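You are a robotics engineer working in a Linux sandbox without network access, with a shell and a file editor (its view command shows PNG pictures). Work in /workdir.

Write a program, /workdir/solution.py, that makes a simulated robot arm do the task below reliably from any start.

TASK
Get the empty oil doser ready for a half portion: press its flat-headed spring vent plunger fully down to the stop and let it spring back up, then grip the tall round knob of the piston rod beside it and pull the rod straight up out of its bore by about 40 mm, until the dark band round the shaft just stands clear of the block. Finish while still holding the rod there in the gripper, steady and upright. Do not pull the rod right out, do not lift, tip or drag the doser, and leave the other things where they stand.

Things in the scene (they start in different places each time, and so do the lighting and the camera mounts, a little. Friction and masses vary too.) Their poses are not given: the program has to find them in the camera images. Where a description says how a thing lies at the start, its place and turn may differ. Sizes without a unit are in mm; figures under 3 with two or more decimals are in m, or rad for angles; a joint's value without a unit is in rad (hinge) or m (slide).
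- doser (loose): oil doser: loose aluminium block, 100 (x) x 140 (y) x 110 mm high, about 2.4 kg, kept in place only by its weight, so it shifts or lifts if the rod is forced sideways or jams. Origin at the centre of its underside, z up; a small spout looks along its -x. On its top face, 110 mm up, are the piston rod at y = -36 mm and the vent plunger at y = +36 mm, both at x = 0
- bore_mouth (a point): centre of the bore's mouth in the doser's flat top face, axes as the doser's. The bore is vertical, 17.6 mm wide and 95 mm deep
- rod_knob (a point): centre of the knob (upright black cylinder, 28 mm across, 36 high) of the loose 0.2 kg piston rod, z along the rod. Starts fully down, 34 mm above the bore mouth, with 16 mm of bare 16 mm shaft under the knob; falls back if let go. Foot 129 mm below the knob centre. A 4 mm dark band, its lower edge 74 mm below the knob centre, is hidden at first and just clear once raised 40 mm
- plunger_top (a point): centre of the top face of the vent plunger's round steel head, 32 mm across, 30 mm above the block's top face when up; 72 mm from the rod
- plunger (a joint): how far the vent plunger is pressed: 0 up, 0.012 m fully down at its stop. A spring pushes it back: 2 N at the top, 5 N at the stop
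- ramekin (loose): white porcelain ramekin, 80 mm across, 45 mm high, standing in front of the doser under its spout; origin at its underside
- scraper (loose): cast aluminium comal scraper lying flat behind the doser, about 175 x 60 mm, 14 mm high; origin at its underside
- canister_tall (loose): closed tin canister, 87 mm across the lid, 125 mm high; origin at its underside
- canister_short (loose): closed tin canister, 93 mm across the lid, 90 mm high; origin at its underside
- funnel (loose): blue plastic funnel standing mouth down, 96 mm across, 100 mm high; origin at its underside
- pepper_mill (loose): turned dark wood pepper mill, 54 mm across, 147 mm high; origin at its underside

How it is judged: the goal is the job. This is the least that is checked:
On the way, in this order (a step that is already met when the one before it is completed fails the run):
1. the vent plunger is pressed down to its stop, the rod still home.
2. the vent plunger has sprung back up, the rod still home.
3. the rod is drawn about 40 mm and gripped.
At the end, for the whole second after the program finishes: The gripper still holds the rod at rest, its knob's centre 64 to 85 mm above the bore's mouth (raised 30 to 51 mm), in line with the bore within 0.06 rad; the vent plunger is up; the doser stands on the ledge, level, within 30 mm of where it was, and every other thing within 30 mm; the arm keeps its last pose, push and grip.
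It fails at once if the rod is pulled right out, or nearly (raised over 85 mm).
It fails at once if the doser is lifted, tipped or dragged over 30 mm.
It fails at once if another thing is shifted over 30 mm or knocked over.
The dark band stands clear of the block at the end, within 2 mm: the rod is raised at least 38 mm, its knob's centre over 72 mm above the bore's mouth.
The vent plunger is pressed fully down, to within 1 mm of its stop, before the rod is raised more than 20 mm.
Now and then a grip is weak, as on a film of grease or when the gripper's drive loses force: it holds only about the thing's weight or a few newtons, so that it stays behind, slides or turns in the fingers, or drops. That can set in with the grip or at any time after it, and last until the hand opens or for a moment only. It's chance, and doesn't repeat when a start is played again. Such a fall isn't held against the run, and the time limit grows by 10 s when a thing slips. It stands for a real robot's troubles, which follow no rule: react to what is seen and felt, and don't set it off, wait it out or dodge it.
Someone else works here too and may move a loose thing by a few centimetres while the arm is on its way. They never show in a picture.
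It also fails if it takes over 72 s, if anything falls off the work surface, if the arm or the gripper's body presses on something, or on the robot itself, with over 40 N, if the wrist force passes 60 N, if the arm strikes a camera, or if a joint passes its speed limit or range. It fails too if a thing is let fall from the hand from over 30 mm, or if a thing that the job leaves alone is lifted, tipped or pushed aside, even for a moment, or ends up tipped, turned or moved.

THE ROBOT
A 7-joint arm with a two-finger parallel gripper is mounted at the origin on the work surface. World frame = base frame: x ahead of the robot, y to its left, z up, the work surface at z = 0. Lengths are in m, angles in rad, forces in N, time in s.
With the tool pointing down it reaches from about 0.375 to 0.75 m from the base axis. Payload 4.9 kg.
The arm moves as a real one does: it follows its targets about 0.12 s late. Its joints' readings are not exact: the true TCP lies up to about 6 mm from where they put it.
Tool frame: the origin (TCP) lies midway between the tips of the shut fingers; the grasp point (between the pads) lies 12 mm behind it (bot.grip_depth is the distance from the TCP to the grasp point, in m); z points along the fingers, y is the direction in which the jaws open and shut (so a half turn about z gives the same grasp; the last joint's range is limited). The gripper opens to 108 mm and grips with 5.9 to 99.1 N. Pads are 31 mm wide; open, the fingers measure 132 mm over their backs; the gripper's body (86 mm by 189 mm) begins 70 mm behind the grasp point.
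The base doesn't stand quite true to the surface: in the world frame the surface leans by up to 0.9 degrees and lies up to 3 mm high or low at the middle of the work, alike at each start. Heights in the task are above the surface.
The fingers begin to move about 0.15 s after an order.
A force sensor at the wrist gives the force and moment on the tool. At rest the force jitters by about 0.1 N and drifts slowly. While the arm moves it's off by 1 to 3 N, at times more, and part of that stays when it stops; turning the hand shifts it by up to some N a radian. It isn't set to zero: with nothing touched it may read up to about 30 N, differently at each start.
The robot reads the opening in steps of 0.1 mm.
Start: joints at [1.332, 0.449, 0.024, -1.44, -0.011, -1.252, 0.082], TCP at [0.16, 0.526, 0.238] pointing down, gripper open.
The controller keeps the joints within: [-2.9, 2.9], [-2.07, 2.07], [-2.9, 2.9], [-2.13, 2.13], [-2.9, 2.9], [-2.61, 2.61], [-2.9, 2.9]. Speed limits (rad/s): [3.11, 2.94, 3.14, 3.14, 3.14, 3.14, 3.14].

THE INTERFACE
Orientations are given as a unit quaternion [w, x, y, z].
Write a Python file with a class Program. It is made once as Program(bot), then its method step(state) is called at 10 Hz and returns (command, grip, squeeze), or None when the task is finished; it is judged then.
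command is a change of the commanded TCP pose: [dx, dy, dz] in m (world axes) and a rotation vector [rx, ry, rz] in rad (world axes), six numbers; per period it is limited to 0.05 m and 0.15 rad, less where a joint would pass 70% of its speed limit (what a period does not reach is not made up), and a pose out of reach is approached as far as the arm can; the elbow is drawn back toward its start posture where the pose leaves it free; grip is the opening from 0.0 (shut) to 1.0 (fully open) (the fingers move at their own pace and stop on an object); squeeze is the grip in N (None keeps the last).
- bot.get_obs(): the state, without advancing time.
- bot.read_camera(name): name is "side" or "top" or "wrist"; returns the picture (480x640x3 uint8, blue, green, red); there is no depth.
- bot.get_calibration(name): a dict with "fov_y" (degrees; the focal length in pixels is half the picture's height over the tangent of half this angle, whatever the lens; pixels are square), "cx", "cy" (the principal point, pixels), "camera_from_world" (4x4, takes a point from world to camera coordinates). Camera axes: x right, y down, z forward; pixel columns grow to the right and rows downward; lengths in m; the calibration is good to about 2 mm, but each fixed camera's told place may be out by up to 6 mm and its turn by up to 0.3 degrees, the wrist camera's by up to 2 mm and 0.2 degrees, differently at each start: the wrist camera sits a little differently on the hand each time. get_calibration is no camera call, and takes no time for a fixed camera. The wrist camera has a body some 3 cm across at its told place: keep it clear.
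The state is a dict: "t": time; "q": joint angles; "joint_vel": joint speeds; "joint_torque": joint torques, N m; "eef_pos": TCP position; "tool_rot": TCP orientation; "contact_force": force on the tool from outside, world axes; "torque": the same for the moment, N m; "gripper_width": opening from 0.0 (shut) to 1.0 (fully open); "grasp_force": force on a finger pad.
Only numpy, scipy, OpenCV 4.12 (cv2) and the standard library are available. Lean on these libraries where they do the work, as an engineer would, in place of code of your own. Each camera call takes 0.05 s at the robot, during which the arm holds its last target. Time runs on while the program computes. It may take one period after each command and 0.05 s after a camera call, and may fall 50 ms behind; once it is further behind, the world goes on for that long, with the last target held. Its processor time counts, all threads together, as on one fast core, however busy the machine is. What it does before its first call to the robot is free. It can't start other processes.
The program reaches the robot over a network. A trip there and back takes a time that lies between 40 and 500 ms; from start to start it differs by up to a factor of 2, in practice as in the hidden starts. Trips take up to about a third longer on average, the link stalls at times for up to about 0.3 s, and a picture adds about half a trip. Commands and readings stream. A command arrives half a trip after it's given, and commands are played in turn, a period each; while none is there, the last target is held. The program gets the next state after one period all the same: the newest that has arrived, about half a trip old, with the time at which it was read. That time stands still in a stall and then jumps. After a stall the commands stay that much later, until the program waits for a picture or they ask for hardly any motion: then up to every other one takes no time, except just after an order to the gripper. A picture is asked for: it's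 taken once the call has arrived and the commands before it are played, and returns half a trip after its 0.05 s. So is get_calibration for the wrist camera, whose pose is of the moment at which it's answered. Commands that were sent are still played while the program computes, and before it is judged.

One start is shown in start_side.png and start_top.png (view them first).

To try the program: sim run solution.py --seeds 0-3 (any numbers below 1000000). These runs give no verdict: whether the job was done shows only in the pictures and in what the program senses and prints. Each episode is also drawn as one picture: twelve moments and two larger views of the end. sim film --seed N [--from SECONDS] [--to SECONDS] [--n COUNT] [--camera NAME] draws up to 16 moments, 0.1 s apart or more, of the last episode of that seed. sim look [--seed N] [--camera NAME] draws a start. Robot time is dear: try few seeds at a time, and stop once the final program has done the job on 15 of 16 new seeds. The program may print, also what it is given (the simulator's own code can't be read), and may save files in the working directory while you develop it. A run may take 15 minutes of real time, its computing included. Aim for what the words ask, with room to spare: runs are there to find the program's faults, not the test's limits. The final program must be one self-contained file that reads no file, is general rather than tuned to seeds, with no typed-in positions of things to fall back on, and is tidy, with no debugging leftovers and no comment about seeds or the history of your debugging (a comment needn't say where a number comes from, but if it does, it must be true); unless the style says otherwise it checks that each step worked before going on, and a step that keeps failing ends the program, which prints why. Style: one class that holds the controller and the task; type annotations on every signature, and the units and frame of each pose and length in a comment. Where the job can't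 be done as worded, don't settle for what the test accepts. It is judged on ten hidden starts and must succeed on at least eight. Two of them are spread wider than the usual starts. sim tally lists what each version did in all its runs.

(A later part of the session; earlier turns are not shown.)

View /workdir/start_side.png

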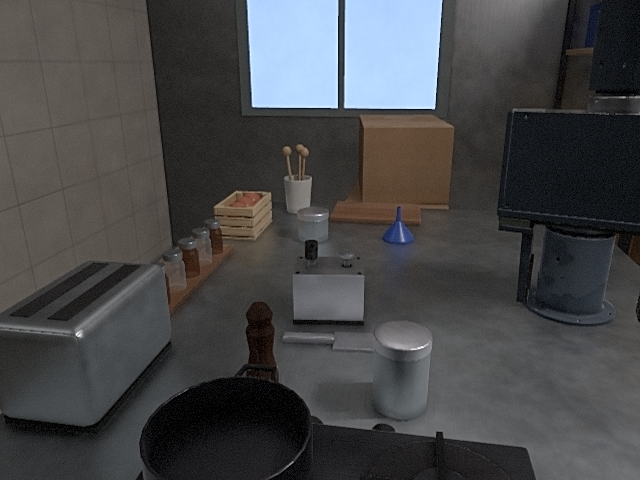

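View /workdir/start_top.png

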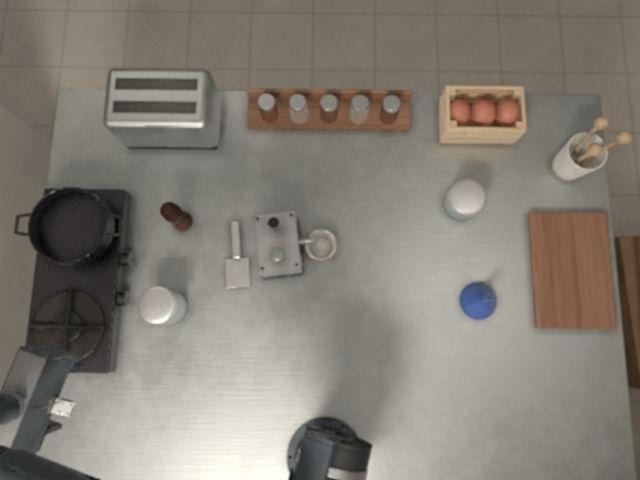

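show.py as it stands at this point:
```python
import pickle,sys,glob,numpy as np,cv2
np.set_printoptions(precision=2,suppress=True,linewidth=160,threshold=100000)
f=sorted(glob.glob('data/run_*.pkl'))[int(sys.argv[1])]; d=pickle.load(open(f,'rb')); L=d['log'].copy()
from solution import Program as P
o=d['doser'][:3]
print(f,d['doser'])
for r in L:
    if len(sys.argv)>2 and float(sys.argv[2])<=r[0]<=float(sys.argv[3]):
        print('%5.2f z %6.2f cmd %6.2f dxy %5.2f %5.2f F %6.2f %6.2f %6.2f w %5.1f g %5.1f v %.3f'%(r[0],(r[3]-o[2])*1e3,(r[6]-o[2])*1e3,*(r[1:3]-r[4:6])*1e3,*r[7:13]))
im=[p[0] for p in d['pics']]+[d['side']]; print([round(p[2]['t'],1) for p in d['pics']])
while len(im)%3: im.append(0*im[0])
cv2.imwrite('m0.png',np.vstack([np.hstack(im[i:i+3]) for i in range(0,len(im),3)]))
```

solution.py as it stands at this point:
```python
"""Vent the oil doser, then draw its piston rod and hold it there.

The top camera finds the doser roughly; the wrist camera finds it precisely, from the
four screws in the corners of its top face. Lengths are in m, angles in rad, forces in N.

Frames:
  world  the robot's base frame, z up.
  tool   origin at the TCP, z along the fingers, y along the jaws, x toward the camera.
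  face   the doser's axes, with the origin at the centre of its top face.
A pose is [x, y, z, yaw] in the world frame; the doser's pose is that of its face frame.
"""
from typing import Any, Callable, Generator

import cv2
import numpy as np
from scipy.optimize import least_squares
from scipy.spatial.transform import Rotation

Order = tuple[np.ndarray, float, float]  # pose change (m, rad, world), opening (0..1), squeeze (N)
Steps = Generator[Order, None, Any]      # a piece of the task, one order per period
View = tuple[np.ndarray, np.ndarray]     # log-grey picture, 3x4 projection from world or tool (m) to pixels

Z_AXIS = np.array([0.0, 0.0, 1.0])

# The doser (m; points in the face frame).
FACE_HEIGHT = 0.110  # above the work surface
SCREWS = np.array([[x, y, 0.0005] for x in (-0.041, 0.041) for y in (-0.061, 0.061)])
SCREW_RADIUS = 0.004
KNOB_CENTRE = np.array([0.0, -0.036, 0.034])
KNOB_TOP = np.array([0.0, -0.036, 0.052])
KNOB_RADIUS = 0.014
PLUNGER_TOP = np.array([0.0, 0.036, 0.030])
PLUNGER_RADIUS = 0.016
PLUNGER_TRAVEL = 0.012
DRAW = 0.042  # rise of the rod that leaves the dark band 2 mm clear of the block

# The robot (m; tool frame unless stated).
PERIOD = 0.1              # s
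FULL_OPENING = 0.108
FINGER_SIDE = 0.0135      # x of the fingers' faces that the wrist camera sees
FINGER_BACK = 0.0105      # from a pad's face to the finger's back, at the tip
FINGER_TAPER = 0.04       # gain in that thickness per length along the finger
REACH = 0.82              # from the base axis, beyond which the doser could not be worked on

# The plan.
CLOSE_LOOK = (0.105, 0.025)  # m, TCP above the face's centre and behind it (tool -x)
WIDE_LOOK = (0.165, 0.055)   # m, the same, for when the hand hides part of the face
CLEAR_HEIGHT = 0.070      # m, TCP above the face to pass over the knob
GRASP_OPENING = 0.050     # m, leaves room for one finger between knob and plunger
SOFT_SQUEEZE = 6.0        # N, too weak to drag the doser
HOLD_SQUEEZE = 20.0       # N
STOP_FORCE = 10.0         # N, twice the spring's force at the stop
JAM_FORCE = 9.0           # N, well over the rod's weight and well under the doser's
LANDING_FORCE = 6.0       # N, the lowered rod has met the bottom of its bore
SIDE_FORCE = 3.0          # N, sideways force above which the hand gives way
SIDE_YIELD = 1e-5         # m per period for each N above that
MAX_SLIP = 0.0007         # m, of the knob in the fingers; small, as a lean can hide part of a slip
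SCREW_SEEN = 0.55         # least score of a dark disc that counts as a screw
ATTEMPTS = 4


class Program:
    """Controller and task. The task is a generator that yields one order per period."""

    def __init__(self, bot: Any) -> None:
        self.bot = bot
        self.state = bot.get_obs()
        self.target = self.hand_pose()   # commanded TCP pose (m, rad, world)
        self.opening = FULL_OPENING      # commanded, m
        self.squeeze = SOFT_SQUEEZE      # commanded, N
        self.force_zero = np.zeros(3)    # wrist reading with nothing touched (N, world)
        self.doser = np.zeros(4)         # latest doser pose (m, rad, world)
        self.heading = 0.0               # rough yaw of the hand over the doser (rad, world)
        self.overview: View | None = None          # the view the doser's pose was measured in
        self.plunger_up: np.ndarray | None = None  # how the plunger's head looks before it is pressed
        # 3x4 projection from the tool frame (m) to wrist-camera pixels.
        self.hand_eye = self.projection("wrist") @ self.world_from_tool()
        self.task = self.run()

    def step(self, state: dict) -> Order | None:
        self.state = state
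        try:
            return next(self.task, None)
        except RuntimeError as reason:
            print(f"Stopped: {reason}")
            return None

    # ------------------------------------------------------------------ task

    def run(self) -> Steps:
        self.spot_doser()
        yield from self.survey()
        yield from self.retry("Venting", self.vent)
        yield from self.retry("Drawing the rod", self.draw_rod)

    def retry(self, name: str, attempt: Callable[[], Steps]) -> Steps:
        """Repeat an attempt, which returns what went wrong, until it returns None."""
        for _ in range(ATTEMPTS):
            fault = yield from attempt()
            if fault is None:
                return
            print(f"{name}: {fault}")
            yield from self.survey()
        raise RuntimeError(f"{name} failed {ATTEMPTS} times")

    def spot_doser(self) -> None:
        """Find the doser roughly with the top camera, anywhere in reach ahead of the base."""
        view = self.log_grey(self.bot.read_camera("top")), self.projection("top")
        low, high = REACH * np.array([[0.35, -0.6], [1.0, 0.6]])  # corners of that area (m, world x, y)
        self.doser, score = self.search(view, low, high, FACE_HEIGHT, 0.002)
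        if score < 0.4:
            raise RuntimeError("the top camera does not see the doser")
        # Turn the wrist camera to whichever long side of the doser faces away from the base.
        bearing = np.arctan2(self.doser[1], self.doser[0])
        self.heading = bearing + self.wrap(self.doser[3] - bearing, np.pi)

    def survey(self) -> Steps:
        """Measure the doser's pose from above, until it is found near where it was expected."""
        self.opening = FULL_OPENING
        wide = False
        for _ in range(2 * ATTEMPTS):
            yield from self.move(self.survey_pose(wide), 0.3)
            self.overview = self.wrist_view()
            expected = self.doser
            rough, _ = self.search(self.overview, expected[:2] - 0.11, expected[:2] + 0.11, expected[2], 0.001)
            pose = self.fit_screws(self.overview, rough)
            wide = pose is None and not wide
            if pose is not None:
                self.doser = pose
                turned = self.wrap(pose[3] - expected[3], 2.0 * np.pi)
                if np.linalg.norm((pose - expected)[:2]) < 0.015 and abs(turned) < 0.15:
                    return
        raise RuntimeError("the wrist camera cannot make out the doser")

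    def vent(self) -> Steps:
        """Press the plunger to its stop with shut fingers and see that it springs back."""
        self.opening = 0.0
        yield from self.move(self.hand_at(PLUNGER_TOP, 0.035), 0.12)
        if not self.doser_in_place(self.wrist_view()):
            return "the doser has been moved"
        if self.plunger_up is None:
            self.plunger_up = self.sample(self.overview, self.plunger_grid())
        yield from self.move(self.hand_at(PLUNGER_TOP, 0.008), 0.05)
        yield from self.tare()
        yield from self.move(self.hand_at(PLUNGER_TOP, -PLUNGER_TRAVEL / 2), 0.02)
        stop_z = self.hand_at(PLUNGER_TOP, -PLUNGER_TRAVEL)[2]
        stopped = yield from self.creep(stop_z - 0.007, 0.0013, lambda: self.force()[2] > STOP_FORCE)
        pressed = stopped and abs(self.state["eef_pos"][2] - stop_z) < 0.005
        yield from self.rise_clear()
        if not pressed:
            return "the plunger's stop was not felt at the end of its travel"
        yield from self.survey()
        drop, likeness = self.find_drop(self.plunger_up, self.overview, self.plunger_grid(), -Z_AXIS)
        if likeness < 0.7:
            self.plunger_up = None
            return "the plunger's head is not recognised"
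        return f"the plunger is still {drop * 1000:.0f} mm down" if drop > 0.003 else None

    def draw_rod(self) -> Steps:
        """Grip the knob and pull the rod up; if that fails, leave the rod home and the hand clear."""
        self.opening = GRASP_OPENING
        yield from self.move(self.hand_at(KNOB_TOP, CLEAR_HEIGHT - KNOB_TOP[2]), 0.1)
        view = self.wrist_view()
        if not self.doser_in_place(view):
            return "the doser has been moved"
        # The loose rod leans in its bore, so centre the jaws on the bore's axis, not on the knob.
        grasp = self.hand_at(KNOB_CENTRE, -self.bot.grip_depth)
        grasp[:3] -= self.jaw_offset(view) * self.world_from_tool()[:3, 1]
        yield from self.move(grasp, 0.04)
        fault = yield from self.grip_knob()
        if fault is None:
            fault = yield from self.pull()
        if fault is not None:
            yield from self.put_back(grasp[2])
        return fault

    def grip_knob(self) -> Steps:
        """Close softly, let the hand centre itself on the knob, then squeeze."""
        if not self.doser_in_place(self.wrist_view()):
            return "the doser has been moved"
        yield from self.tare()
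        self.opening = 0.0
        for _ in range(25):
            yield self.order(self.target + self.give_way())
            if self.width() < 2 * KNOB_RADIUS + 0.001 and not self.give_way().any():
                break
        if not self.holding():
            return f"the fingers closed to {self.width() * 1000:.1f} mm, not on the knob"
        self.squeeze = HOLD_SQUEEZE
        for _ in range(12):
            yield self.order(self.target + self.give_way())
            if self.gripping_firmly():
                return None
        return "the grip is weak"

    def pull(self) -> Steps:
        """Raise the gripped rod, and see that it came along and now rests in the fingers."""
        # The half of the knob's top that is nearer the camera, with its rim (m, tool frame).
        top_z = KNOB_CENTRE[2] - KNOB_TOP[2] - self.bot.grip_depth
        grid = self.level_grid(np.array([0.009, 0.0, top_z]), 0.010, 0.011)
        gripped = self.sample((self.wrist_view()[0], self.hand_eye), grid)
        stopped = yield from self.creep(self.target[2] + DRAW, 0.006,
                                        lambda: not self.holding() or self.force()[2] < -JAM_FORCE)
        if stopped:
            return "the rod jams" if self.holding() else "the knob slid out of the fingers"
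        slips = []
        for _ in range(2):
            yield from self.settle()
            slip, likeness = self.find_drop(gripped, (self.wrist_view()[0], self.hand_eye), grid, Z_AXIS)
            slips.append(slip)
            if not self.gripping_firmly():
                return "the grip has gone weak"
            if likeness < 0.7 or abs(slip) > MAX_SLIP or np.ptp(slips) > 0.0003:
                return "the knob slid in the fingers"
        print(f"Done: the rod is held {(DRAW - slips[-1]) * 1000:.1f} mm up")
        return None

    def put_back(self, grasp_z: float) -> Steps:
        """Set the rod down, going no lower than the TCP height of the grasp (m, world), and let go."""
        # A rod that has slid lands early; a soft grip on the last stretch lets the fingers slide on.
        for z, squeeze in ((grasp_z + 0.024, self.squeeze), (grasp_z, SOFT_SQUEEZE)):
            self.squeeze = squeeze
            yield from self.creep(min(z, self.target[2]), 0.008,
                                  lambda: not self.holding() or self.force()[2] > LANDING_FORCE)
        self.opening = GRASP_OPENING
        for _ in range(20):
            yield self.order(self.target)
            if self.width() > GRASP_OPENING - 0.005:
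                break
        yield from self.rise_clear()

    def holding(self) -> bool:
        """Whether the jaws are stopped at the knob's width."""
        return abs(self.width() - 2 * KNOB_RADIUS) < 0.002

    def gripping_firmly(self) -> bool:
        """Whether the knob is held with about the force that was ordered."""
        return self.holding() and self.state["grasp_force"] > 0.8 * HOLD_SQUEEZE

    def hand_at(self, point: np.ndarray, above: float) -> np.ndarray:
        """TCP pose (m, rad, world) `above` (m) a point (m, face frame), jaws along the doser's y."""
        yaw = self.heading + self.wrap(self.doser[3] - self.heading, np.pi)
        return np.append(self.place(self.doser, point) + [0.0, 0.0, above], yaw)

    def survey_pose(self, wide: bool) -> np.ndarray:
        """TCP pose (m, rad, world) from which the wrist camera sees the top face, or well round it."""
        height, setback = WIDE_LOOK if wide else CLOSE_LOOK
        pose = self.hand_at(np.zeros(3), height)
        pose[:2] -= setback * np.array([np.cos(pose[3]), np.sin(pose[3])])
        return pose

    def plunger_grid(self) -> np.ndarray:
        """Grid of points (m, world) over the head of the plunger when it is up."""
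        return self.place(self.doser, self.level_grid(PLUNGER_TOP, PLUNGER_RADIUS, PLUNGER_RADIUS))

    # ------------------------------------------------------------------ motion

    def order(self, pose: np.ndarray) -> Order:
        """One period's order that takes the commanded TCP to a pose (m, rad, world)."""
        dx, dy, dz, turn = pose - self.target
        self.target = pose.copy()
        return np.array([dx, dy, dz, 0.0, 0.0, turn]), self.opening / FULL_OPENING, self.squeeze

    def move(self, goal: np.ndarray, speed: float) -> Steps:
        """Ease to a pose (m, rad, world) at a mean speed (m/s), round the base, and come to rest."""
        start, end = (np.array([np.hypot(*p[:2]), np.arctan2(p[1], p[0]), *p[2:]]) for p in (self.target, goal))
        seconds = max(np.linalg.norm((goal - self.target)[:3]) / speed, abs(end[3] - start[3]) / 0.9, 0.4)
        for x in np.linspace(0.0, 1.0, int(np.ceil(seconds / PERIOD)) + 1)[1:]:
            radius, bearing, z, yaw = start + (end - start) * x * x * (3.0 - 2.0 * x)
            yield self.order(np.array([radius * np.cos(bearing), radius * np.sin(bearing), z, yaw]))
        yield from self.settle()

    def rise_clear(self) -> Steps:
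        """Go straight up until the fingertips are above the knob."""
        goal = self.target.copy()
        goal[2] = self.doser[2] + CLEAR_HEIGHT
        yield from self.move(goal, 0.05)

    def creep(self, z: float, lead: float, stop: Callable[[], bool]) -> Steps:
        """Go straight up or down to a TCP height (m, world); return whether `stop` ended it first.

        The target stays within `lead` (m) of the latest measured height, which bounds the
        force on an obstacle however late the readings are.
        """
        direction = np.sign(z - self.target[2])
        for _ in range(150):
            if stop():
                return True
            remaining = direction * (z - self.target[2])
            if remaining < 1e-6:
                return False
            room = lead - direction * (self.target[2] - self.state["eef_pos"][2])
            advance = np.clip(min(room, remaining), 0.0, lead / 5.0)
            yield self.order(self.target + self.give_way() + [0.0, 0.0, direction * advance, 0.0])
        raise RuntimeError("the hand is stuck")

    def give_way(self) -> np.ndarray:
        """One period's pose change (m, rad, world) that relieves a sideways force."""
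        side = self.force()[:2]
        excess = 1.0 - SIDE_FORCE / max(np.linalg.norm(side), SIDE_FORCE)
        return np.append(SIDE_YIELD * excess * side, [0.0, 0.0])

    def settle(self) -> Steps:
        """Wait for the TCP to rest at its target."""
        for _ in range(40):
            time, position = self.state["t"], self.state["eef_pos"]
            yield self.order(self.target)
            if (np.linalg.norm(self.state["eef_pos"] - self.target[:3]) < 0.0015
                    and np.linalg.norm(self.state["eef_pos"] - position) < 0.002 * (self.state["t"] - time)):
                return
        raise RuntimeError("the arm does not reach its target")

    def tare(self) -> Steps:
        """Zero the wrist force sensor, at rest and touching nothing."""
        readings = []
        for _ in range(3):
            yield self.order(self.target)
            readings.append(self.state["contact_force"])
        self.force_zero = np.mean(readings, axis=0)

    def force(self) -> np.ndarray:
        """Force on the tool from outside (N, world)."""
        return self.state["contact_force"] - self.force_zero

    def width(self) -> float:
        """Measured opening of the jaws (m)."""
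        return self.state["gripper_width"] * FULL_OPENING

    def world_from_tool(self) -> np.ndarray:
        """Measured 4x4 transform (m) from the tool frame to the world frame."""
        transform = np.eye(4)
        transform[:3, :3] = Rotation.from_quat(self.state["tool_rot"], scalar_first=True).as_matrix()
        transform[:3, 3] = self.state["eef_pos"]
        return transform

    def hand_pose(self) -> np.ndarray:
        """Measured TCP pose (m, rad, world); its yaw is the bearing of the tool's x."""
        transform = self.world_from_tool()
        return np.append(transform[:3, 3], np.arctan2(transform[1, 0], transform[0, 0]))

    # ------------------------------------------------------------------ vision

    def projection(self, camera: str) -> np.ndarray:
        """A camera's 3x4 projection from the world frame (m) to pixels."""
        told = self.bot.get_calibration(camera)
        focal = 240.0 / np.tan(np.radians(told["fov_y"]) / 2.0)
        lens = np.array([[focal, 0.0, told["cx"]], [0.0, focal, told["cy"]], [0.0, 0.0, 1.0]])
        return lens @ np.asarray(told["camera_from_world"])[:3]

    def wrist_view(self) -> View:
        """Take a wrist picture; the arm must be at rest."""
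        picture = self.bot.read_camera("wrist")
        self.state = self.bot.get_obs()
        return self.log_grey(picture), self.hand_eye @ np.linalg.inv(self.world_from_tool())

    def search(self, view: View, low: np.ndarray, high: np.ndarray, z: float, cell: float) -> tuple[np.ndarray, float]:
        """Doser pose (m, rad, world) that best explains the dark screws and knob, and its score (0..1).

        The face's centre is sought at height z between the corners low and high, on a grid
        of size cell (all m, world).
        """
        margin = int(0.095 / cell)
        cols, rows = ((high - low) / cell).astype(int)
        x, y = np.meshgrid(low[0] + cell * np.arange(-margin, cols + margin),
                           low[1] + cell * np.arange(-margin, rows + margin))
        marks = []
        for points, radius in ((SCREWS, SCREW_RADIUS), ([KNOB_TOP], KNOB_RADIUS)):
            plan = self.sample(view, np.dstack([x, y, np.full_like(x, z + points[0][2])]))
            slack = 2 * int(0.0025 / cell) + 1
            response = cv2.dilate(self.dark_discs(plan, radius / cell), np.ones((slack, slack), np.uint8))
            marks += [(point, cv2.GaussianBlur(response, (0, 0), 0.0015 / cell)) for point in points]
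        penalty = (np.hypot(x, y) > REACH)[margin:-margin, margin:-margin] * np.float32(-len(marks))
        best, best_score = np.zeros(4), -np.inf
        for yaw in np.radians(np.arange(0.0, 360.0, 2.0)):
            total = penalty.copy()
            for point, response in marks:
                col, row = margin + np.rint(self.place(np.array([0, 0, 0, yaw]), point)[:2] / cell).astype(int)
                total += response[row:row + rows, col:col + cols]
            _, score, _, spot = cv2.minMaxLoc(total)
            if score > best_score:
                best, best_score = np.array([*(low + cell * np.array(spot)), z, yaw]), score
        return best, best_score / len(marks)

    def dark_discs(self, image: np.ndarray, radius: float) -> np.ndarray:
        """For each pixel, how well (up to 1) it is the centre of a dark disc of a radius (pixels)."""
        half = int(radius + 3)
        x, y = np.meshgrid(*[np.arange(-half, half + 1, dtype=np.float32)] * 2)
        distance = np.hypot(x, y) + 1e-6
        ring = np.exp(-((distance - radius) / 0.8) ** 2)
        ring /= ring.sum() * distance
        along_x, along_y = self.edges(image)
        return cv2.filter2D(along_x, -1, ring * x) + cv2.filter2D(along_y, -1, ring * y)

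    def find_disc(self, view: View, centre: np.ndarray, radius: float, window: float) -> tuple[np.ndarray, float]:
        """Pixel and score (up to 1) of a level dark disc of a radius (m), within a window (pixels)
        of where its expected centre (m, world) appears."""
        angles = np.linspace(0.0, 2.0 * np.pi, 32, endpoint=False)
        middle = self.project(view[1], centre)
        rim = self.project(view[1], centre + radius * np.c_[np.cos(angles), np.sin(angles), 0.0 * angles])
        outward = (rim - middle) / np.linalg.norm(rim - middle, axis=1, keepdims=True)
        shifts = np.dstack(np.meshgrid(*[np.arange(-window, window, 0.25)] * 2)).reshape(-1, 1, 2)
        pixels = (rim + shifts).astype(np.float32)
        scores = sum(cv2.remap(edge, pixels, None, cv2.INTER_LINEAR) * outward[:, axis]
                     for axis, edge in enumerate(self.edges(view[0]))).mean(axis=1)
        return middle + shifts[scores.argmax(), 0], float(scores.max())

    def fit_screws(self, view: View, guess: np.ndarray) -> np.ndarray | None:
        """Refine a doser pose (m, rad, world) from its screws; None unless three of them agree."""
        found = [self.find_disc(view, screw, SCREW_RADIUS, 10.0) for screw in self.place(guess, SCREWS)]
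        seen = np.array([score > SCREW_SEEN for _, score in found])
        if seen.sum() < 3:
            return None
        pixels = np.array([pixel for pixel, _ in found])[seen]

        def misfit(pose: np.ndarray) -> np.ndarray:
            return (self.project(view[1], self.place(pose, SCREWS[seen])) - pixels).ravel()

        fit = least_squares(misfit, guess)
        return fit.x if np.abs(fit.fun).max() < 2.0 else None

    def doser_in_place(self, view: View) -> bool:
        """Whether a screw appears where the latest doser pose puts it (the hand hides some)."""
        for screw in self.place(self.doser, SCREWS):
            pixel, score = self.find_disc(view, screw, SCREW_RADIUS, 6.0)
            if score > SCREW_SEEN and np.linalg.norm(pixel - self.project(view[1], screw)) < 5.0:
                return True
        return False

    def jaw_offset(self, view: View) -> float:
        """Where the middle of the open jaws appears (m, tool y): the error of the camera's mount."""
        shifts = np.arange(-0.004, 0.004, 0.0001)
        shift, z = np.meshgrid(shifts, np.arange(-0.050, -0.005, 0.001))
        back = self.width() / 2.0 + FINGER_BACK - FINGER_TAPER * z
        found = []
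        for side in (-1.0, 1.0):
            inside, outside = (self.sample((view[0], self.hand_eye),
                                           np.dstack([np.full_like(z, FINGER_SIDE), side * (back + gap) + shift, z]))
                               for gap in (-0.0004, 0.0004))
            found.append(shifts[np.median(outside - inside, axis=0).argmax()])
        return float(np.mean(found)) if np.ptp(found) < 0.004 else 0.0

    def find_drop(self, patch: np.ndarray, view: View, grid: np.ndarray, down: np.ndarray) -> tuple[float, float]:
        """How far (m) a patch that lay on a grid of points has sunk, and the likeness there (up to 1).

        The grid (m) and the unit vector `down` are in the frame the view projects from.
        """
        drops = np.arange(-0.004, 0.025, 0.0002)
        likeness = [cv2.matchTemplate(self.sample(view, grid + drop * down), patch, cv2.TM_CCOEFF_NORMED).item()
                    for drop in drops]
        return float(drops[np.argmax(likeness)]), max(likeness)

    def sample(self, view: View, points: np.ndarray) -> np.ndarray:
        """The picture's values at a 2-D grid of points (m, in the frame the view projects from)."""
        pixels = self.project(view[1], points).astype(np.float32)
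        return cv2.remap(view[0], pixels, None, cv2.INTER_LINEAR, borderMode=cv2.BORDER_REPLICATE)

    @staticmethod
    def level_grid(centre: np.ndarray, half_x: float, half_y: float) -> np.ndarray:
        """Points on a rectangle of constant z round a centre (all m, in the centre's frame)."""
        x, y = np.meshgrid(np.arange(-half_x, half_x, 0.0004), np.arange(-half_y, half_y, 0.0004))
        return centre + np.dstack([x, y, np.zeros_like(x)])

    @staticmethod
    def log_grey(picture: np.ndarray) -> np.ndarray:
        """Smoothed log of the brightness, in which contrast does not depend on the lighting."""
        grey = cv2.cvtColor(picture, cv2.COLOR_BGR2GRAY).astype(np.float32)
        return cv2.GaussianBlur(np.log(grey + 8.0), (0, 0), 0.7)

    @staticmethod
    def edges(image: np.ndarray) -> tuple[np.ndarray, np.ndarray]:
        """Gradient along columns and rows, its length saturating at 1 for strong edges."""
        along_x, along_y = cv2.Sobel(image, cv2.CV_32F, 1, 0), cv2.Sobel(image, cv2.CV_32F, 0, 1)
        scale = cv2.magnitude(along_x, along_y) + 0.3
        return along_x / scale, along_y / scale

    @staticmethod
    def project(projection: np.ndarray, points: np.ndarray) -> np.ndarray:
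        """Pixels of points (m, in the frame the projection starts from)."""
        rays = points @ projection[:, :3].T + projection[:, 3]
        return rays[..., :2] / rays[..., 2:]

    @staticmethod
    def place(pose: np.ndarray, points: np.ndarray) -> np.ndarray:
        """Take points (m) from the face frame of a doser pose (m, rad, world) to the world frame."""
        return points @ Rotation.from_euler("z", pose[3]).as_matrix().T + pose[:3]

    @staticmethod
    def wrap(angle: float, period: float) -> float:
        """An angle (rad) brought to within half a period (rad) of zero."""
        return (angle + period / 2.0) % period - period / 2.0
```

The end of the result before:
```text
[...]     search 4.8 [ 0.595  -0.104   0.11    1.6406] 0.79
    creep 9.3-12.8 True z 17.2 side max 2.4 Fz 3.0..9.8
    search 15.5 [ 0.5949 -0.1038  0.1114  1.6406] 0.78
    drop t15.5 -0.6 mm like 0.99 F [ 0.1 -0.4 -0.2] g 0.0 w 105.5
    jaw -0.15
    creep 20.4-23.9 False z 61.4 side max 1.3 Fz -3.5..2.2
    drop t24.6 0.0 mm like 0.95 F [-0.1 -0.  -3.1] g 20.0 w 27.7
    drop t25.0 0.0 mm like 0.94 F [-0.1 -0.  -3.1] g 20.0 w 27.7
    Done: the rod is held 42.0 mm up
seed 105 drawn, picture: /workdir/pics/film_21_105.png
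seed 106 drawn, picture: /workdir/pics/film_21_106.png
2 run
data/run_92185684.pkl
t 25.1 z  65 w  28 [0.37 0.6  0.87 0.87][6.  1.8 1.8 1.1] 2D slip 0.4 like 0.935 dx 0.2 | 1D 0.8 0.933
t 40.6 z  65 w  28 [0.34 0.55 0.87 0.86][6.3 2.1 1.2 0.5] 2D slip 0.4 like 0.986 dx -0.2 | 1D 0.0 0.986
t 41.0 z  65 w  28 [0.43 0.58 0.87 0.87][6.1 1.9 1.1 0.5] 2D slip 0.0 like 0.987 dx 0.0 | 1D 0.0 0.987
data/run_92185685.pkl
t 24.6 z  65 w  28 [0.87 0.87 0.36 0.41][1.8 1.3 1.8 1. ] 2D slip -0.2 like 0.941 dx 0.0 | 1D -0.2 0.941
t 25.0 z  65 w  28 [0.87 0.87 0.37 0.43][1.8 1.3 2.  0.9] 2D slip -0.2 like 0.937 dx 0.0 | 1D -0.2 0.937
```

```bash
cd /workdir; python3 show.py -2 19.9 25.2; python3 - <<'E'
import pickle,glob,cv2,numpy as np
d=pickle.load(open(sorted(glob.glob('/workdir/data/run_*.pkl'))[-2],'rb'))
o=[cv2.resize((255*(p[0][240:375,240:345]/255)**.6).astype(np.uint8),None,fx=4,fy=4,interpolation=2) for p in d['pics'] if 26<p[2]['gripper_width']*108<30][:4]
cv2.imwrite('/workdir/m0.png',np.hstack(o))
E
```

View /workdir/m0.png

```text
data/run_92185684.pkl [0.57 0.06 0.11 0.47]
19.99 z  22.32 cmd  22.31 dxy  0.07  0.19 F  -0.36   0.22   0.37 w  28.0 g   6.0 v 0.002
20.08 z  22.30 cmd  22.31 dxy  0.05  0.16 F  -0.20   0.12   0.54 w  28.0 g   6.0 v 0.001
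20.23 z  22.32 cmd  22.31 dxy  0.08  0.16 F  -0.21   0.25   0.71 w  28.0 g   6.0 v 0.001
20.32 z  22.31 cmd  23.51 dxy  0.11  0.17 F  -0.21   0.12   0.98 w  27.7 g  20.0 v 0.001
20.77 z  22.30 cmd  24.71 dxy  0.05  0.15 F  -0.33   0.20   1.63 w  27.7 g  20.0 v 0.001
20.87 z  22.30 cmd  25.91 dxy  0.02  0.11 F  -0.18   0.14   1.15 w  27.7 g  20.0 v 0.001
20.99 z  22.52 cmd  27.11 dxy -0.09  0.15 F   0.01   0.22  -2.83 w  27.7 g  20.0 v 0.022
21.07 z  23.02 cmd  28.31 dxy -0.68  0.14 F  -0.49   0.17  -2.87 w  27.7 g  20.0 v 0.029
21.18 z  24.73 cmd  29.51 dxy -0.45  0.13 F  -0.40   0.04  -2.63 w  27.7 g  20.0 v 0.030
21.28 z  26.24 cmd  30.71 dxy -0.17  0.11 F  -0.21  -0.10  -2.66 w  27.7 g  20.0 v 0.026
21.38 z  27.43 cmd  31.91 dxy -0.10  0.12 F   0.12   0.08  -2.50 w  27.7 g  20.0 v 0.026
21.48 z  28.49 cmd  33.11 dxy -0.05  0.13 F  -0.32  -0.00  -2.62 w  27.7 g  20.0 v 0.028
21.58 z  29.75 cmd  34.31 dxy  0.05  0.15 F  -0.13   0.14  -2.04 w  27.7 g  20.0 v 0.025
21.58 z  29.75 cmd  35.51 dxy  0.05  0.15 F  -0.13   0.14  -2.04 w  27.7 g  20.0 v 0.025
21.77 z  31.94 cmd  36.71 dxy  0.03  0.14 F  -0.29  -0.08  -2.82 w  27.7 g  20.0 v 0.027
21.88 z  33.03 cmd  37.91 dxy  0.14  0.13 F  -0.20   0.30  -2.52 w  27.7 g  20.0 v 0.012
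21.98 z  33.75 cmd  39.11 dxy  0.04  0.15 F  -0.10  -0.14  -3.21 w  27.7 g  20.0 v 0.024
22.08 z  34.84 cmd  40.31 dxy  0.02  0.15 F   0.01   0.03  -2.49 w  27.7 g  20.0 v 0.027
22.18 z  36.09 cmd  41.51 dxy  0.08  0.15 F   0.10  -0.15  -2.53 w  27.7 g  20.0 v 0.027
22.26 z  37.02 cmd  42.71 dxy  0.09  0.12 F  -0.13  -0.26  -2.60 w  27.7 g  20.0 v 0.027
22.39 z  38.61 cmd  43.91 dxy  0.09  0.13 F  -0.41   0.00  -2.61 w  27.7 g  20.0 v 0.027
22.48 z  39.69 cmd  45.11 dxy  0.05  0.16 F  -0.47   0.17  -2.70 w  27.7 g  20.0 v 0.028
22.58 z  40.87 cmd  46.31 dxy  0.05  0.10 F  -0.69   0.21  -2.86 w  27.7 g  20.0 v 0.027
22.67 z  41.88 cmd  47.51 dxy  0.05  0.14 F  -0.42  -0.01  -2.55 w  27.7 g  20.0 v 0.028
22.67 z  41.88 cmd  47.88 dxy  0.05  0.14 F  -0.42  -0.01  -2.55 w  27.7 g  20.0 v 0.028
22.89 z  44.58 cmd  49.08 dxy  0.07  0.17 F  -0.64   0.27  -2.39 w  27.7 g  20.0 v 0.027
22.98 z  45.59 cmd  50.28 dxy  0.09  0.14 F  -0.49   0.23  -2.73 w  27.7 g  20.0 v 0.025
23.07 z  46.57 cmd  51.48 dxy  0.09  0.16 F  -0.41  -0.10  -2.56 w  27.7 g  20.0 v 0.026
23.18 z  47.57 cmd  52.68 dxy  0.09  0.16 F  -0.08   0.02  -2.79 w  27.7 g  20.0 v 0.013
23.28 z  48.31 cmd  53.88 dxy  0.02  0.16 F  -0.27  -0.01  -2.83 w  27.7 g  20.0 v 0.023
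23.38 z  49.30 cmd  55.08 dxy  0.03  0.13 F  -0.31  -0.21  -2.52 w  27.7 g  20.0 v 0.027
23.49 z  50.76 cmd  56.28 dxy  0.07  0.17 F  -0.77  -0.57  -2.80 w  27.7 g  20.0 v 0.028
23.59 z  51.99 cmd  57.48 dxy  0.07  0.15 F  -0.44  -0.00  -3.01 w  27.7 g  20.0 v 0.028
23.66 z  52.78 cmd  58.68 dxy  0.07  0.14 F  -0.50  -0.29  -2.57 w  27.7 g  20.0 v 0.028
23.76 z  53.95 cmd  59.88 dxy  0.07  0.15 F  -0.65  -0.14  -2.46 w  27.7 g  20.0 v 0.027
23.89 z  55.58 cmd  61.08 dxy  0.07  0.13 F  -0.39  -0.06  -2.72 w  27.7 g  20.0 v 0.027
23.97 z  56.47 cmd  62.28 dxy  0.06  0.15 F  -0.40  -0.10  -2.75 w  27.7 g  20.0 v 0.028
24.08 z  57.87 cmd  63.48 dxy  0.07  0.14 F  -0.63  -0.20  -2.95 w  27.7 g  20.0 v 0.027
24.18 z  58.96 cmd  64.31 dxy  0.07  0.12 F  -0.48  -0.11  -2.70 w  27.7 g  20.0 v 0.027
24.27 z  60.15 cmd  64.31 dxy  0.09  0.15 F  -0.06  -0.03  -2.66 w  27.7 g  20.0 v 0.027
24.38 z  61.37 cmd  64.31 dxy  0.06  0.12 F  -0.02  -0.53  -2.70 w  27.7 g  20.0 v 0.026
24.46 z  62.37 cmd  64.31 dxy  0.07  0.14 F  -0.30  -0.37  -2.79 w  27.7 g  20.0 v 0.027
24.59 z  63.82 cmd  64.31 dxy  0.10  0.13 F  -0.20  -0.23  -2.81 w  27.7 g  20.0 v 0.020
24.68 z  64.36 cmd  64.31 dxy  0.13  0.15 F  -0.50  -0.10  -2.51 w  27.7 g  20.0 v 0.006
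24.77 z  64.42 cmd  62.71 dxy  0.07  0.16 F  -0.52   0.12  -2.84 w  27.7 g  20.0 v 0.001
[3.8, 5.6, 15.4, 17.2, 19.1, 20.7, 25.1, 31.3, 32.8, 34.9, 36.3, 40.6, 41.0]
```

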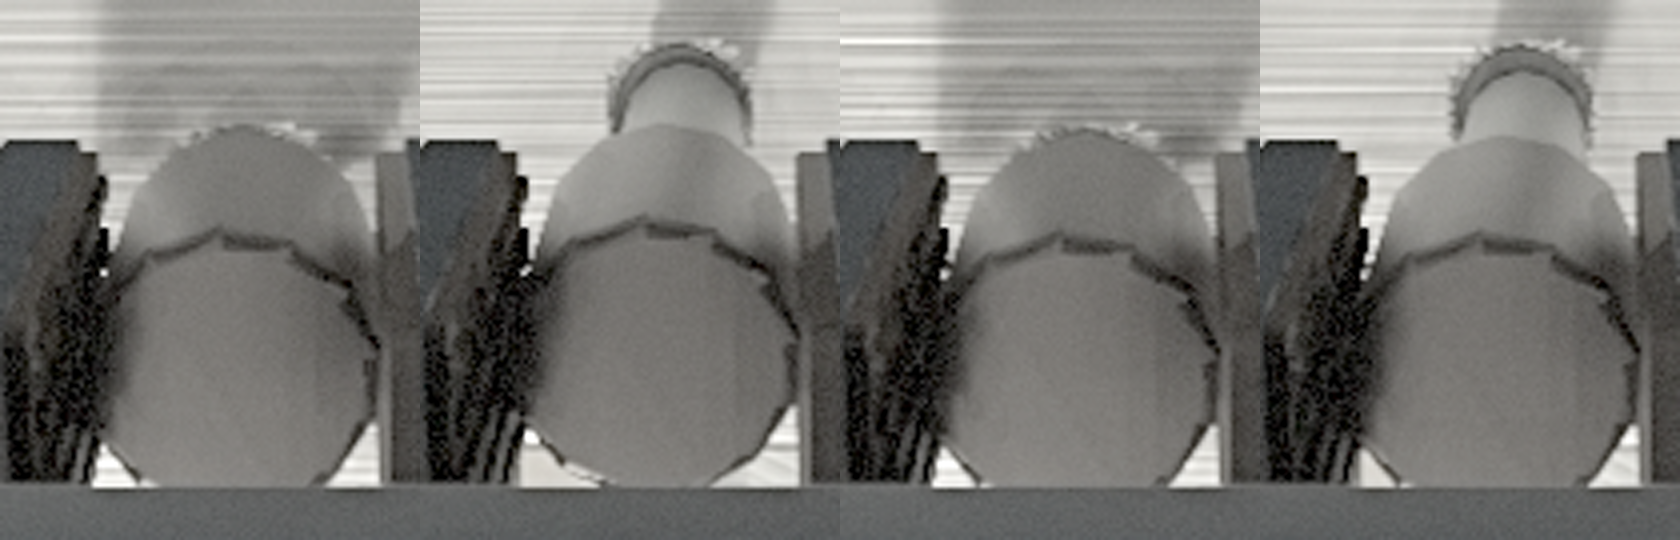

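```bash
cd /workdir; sed -i 's/^MAX_SLIP = 0.0007 /MAX_SLIP = 0.0015 /' solution.py; grep -n MAX_SLIP solution.py; sim run solution.py --seeds 200-207 | grep -v "printed"
```

```text
57:MAX_SLIP = 0.0015         # m, of the knob in the fingers; small, as a lean can hide part of a slip
213:            if likeness < 0.7 or abs(slip) > MAX_SLIP or np.ptp(slips) > 0.0003:
seed 200: ran (44.86 s, 0.56 s of it while the program computed)
  peaks (forces smoothed over 0.04 s; joint_speed as a share of its limit): {'wrist_N': 16.41, 'joint_speed': 0.25}
    Drawing the rod: the knob slid in the fingers
    Done: the rod is held 41.8 mm up
seed 201: ran (34.68 s, 0.53 s of it while the program computed)
  peaks (forces smoothed over 0.04 s; joint_speed as a share of its limit): {'wrist_N': 19.86, 'joint_speed': 0.2}
    Drawing the rod: the grip is weak
    Done: the rod is held 42.0 mm up
seed 202: ran (25.27 s, 0.45 s of it while the program computed)
  peaks (forces smoothed over 0.04 s; joint_speed as a share of its limit): {'wrist_N': 18.0, 'joint_speed': 0.25}
    Done: the rod is held 42.0 mm up
seed 203: ran (26.27 s, 0.54 s of it while the program computed)
  peaks (forces smoothed over 0.04 s; joint_speed as a share of its limit): {'wrist_N': 13.59, 'joint_speed': 0.2}
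    Done: the rod is held 42.0 mm up
seed 204: ran (24.33 s, 0.36 s of it while the program computed)
  peaks (forces smoothed over 0.04 s; joint_speed as a share of its limit): {'wrist_N': 19.79, 'joint_speed': 0.25}
    Done: the rod is held 42.0 mm up
seed 205: ran (27.48 s, 0.51 s of it while the program computed)
  peaks (forces smoothed over 0.04 s; joint_speed as a share of its limit): {'wrist_N': 15.23, 'joint_speed': 0.26}
    Done: the rod is held 42.0 mm up
seed 206: ran (28.28 s, 0.49 s of it while the program computed)
  peaks (forces smoothed over 0.04 s; joint_speed as a share of its limit): {'wrist_N': 19.24, 'joint_speed': 0.26}
    Done: the rod is held 42.2 mm up
seed 207: ran (26.09 s, 0.68 s of it while the program computed)
  peaks (forces smoothed over 0.04 s; joint_speed as a share of its limit): {'wrist_N': 17.98, 'joint_speed': 0.2}
    Done: the rod is held 42.0 mm up
seed 200 drawn, picture: /workdir/pics/film_29_200.png
seed 201 drawn, picture: /workdir/pics/film_29_201.png
seed 202 drawn, picture: /workdir/pics/film_29_202.png
seed 203 drawn, picture: /workdir/pics/film_29_203.png
seed 204 drawn, picture: /workdir/pics/film_29_204.png
seed 205 drawn, picture: /workdir/pics/film_29_205.png
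seed 206 drawn, picture: /workdir/pics/film_29_206.png
seed 207 drawn, picture: /workdir/pics/film_29_207.png
8 run
```

```bash
cd /workdir; sim run solution.py --seeds 208-215 | grep -v -E "printed|drawn"; python3 - <<'E'
import cv2,glob,numpy as np
f=[glob.glob(f'/workdir/pics/film_*_{s}.png')[0] for s in range(200,216)]
im=[cv2.imread(x) for x in f]
w=[cv2.resize(i[675+110:675+360,50:550],(480,240)) for i in im]
cv2.imwrite('/workdir/m0.png',np.vstack([np.hstack(w[i:i+4]) for i in range(0,16,4)]))
w=[cv2.resize(np.vstack([i[70:200,30:230],i[450+70:450+200,930:1130]]),None,fx=1.9,fy=1.9,interpolation=2) for i in im]
cv2.imwrite('/workdir/m1.png',np.vstack([np.hstack(w[i:i+4]) for i in range(0,16,4)]))
E
```

View /workdir/m0.png

View /workdir/m1.png

```text
seed 208: ran (29.22 s, 0.36 s of it while the program computed)
  peaks (forces smoothed over 0.04 s; joint_speed as a share of its limit): {'wrist_N': 16.05, 'joint_speed': 0.24}
    Done: the rod is held 42.2 mm up
seed 209: ran (29.59 s, 0.35 s of it while the program computed)
  peaks (forces smoothed over 0.04 s; joint_speed as a share of its limit): {'wrist_N': 20.45, 'joint_speed': 0.2}
    Done: the rod is held 42.0 mm up
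seed 210: ran (25.79 s, 0.32 s of it while the program computed)
  peaks (forces smoothed over 0.04 s; joint_speed as a share of its limit): {'wrist_N': 15.95, 'joint_speed': 0.25}
    Done: the rod is held 42.2 mm up
seed 211: ran (26.43 s, 0.35 s of it while the program computed)
  peaks (forces smoothed over 0.04 s; joint_speed as a share of its limit): {'wrist_N': 19.14, 'joint_speed': 0.22}
    Done: the rod is held 42.0 mm up
seed 212: ran (25.37 s, 0.59 s of it while the program computed)
  peaks (forces smoothed over 0.04 s; joint_speed as a share of its limit): {'wrist_N': 21.35, 'joint_speed': 0.23}
    Done: the rod is held 42.0 mm up
seed 213: ran (26.19 s, 0.42 s of it while the program computed)
  peaks (forces smoothed over 0.04 s; joint_speed as a share of its limit): {'wrist_N': 18.06, 'joint_speed': 0.23}
    Done: the rod is held 42.2 mm up
seed 214: ran (39.59 s, 0.7 s of it while the program computed)
  peaks (forces smoothed over 0.04 s; joint_speed as a share of its limit): {'wrist_N': 19.39, 'joint_speed': 0.23}
    Drawing the rod: the knob slid out of the fingers
    Done: the rod is held 41.8 mm up
seed 215: ran (25.95 s, 0.43 s of it while the program computed)
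  peaks (forces smoothed over 0.04 s; joint_speed as a share of its limit): {'wrist_N': 17.85, 'joint_speed': 0.25}
    Done: the rod is held 42.0 mm up
8 run
```

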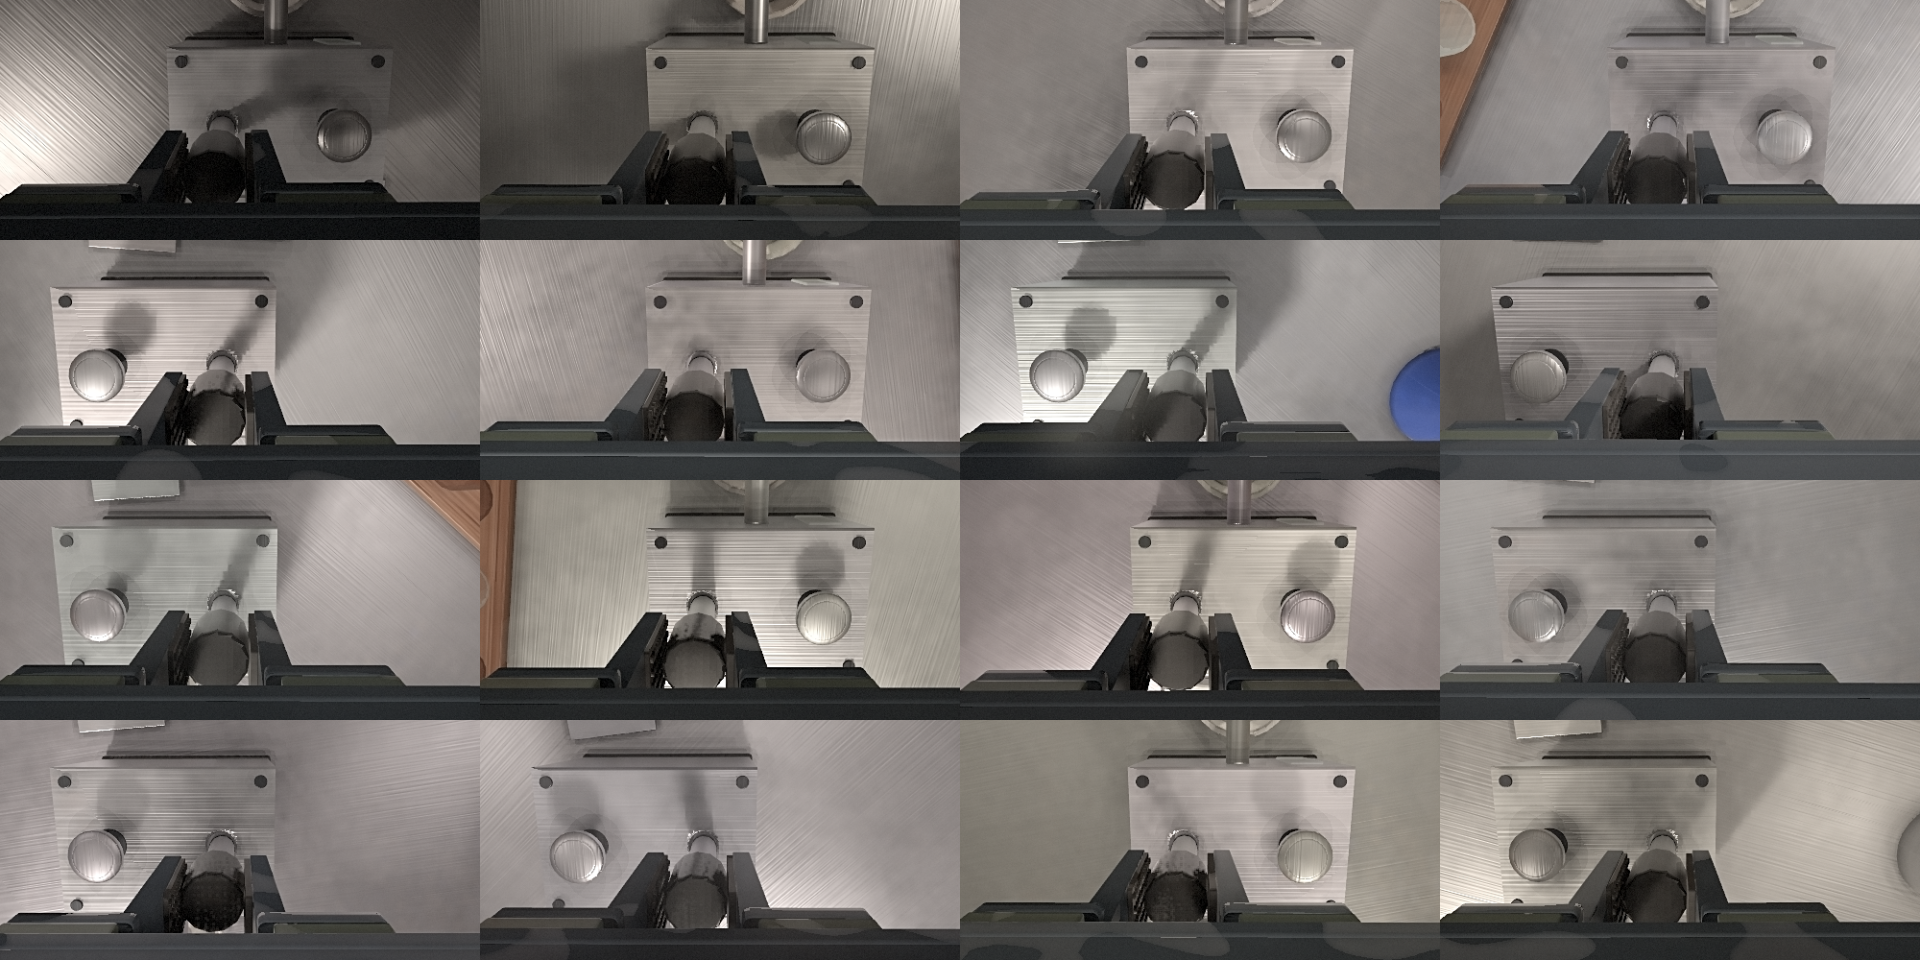

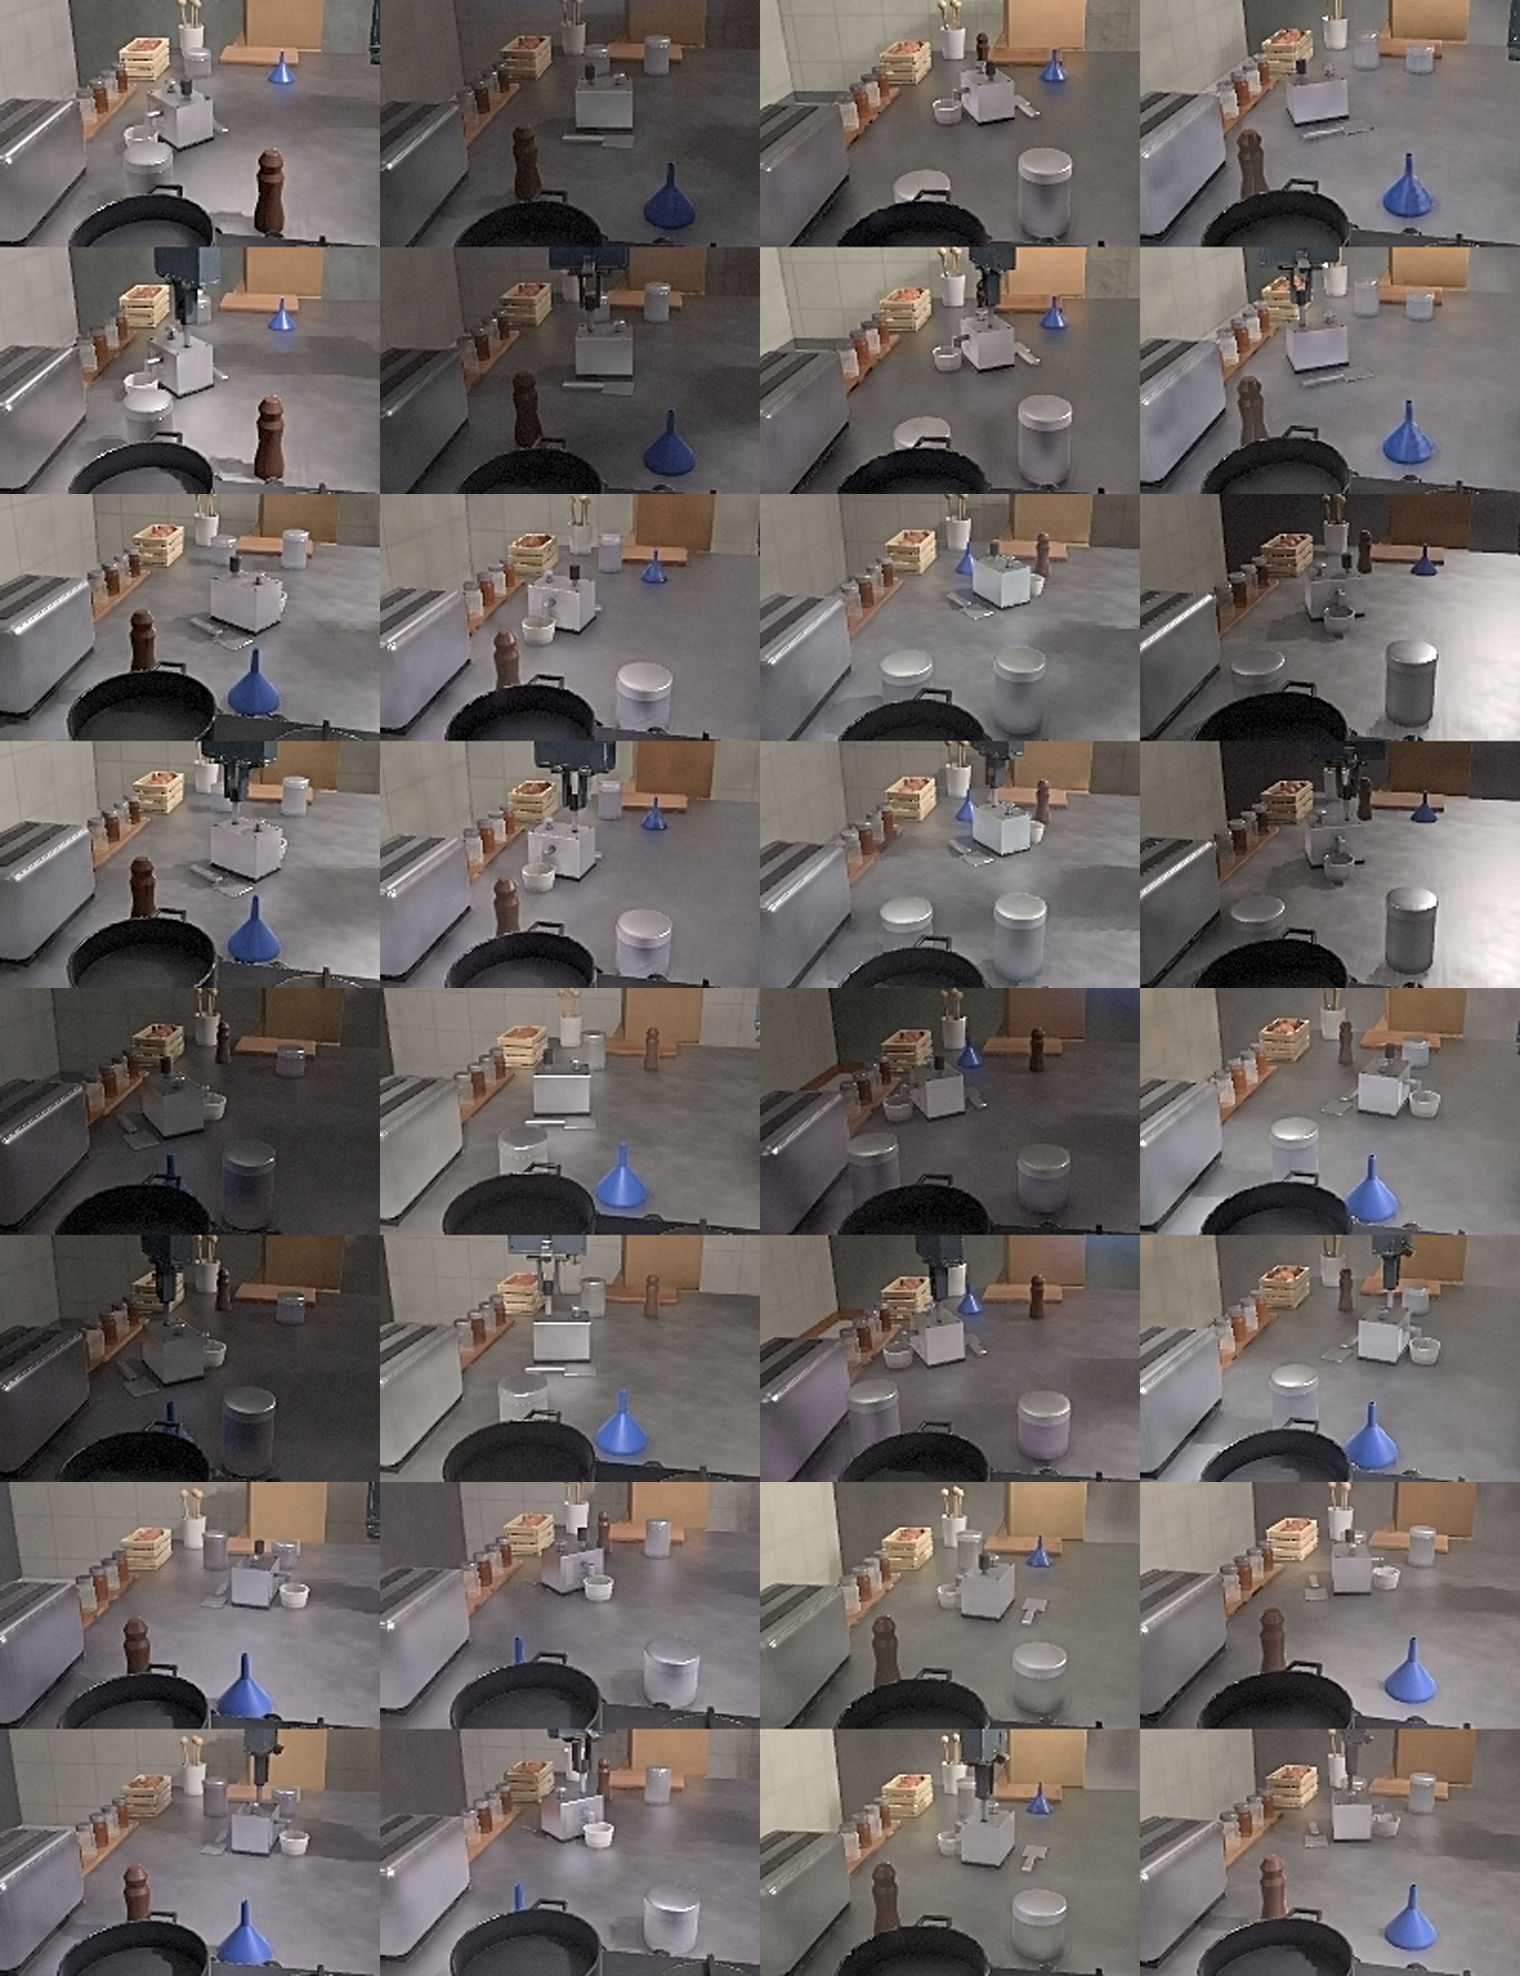

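```bash
cd /workdir; sim tally; python3 - <<'E'
import ast
t=ast.parse(open('solution.py').read())
print([n.name for n in ast.walk(t) if isinstance(n,ast.FunctionDef) and (n.returns is None or any(a.annotation is None and a.arg!='self' for a in n.args.args))],[n.name for n in ast.walk(t) if isinstance(n,ast.ClassDef)])
E
grep -n -i -E "seed|open\(|pickle" solution.py; rm -f dev.py dev_inj.py inj.py tail.py probe.py tri.py tri2.py cal.py off2.py offline_top.py show.py m0.png m1.png; ls
```

```text
version 1, probe.py: 1 runs, on seeds 0; peak wrist force 0 N, highest fall 0 mm, largest shift of a thing to be left alone 0 mm
version 2, probe.py: 3 runs, on seeds 0-2; peak wrist force 1 N, highest fall 0 mm, largest shift of a thing to be left alone 0 mm
version 3, dev.py: 1 runs, on seeds 1; peak wrist force 1 N, highest fall 0 mm, largest shift of a thing to be left alone 0 mm
version 4, dev.py: 1 runs, on seeds 1; peak wrist force 17 N, highest fall 0 mm, largest shift of a thing to be left alone 0 mm
version 5, dev.py: 3 runs, on seeds 0-2; peak wrist force 22 N, highest fall 0 mm, largest shift of a thing to be left alone 0 mm
version 6, dev_inj.py: 2 runs, on seeds 5,8; peak wrist force 16 N, highest fall 4 mm, largest shift of a thing to be left alone 0 mm
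version 7, solution.py: 8 runs, on seeds 100-107; peak wrist force 21 N, highest fall 0 mm, largest shift of a thing to be left alone 0 mm
version 8, dev.py: 2 runs, on seeds 105-106; peak wrist force 21 N, highest fall 0 mm, largest shift of a thing to be left alone 0 mm
version 9, solution.py as it stands: 16 runs, on seeds 200-215; peak wrist force 21 N, highest fall 0 mm, largest shift of a thing to be left alone 0 mm
[] ['Program']
data
pics
solution.py
start_side.png
start_top.png
```

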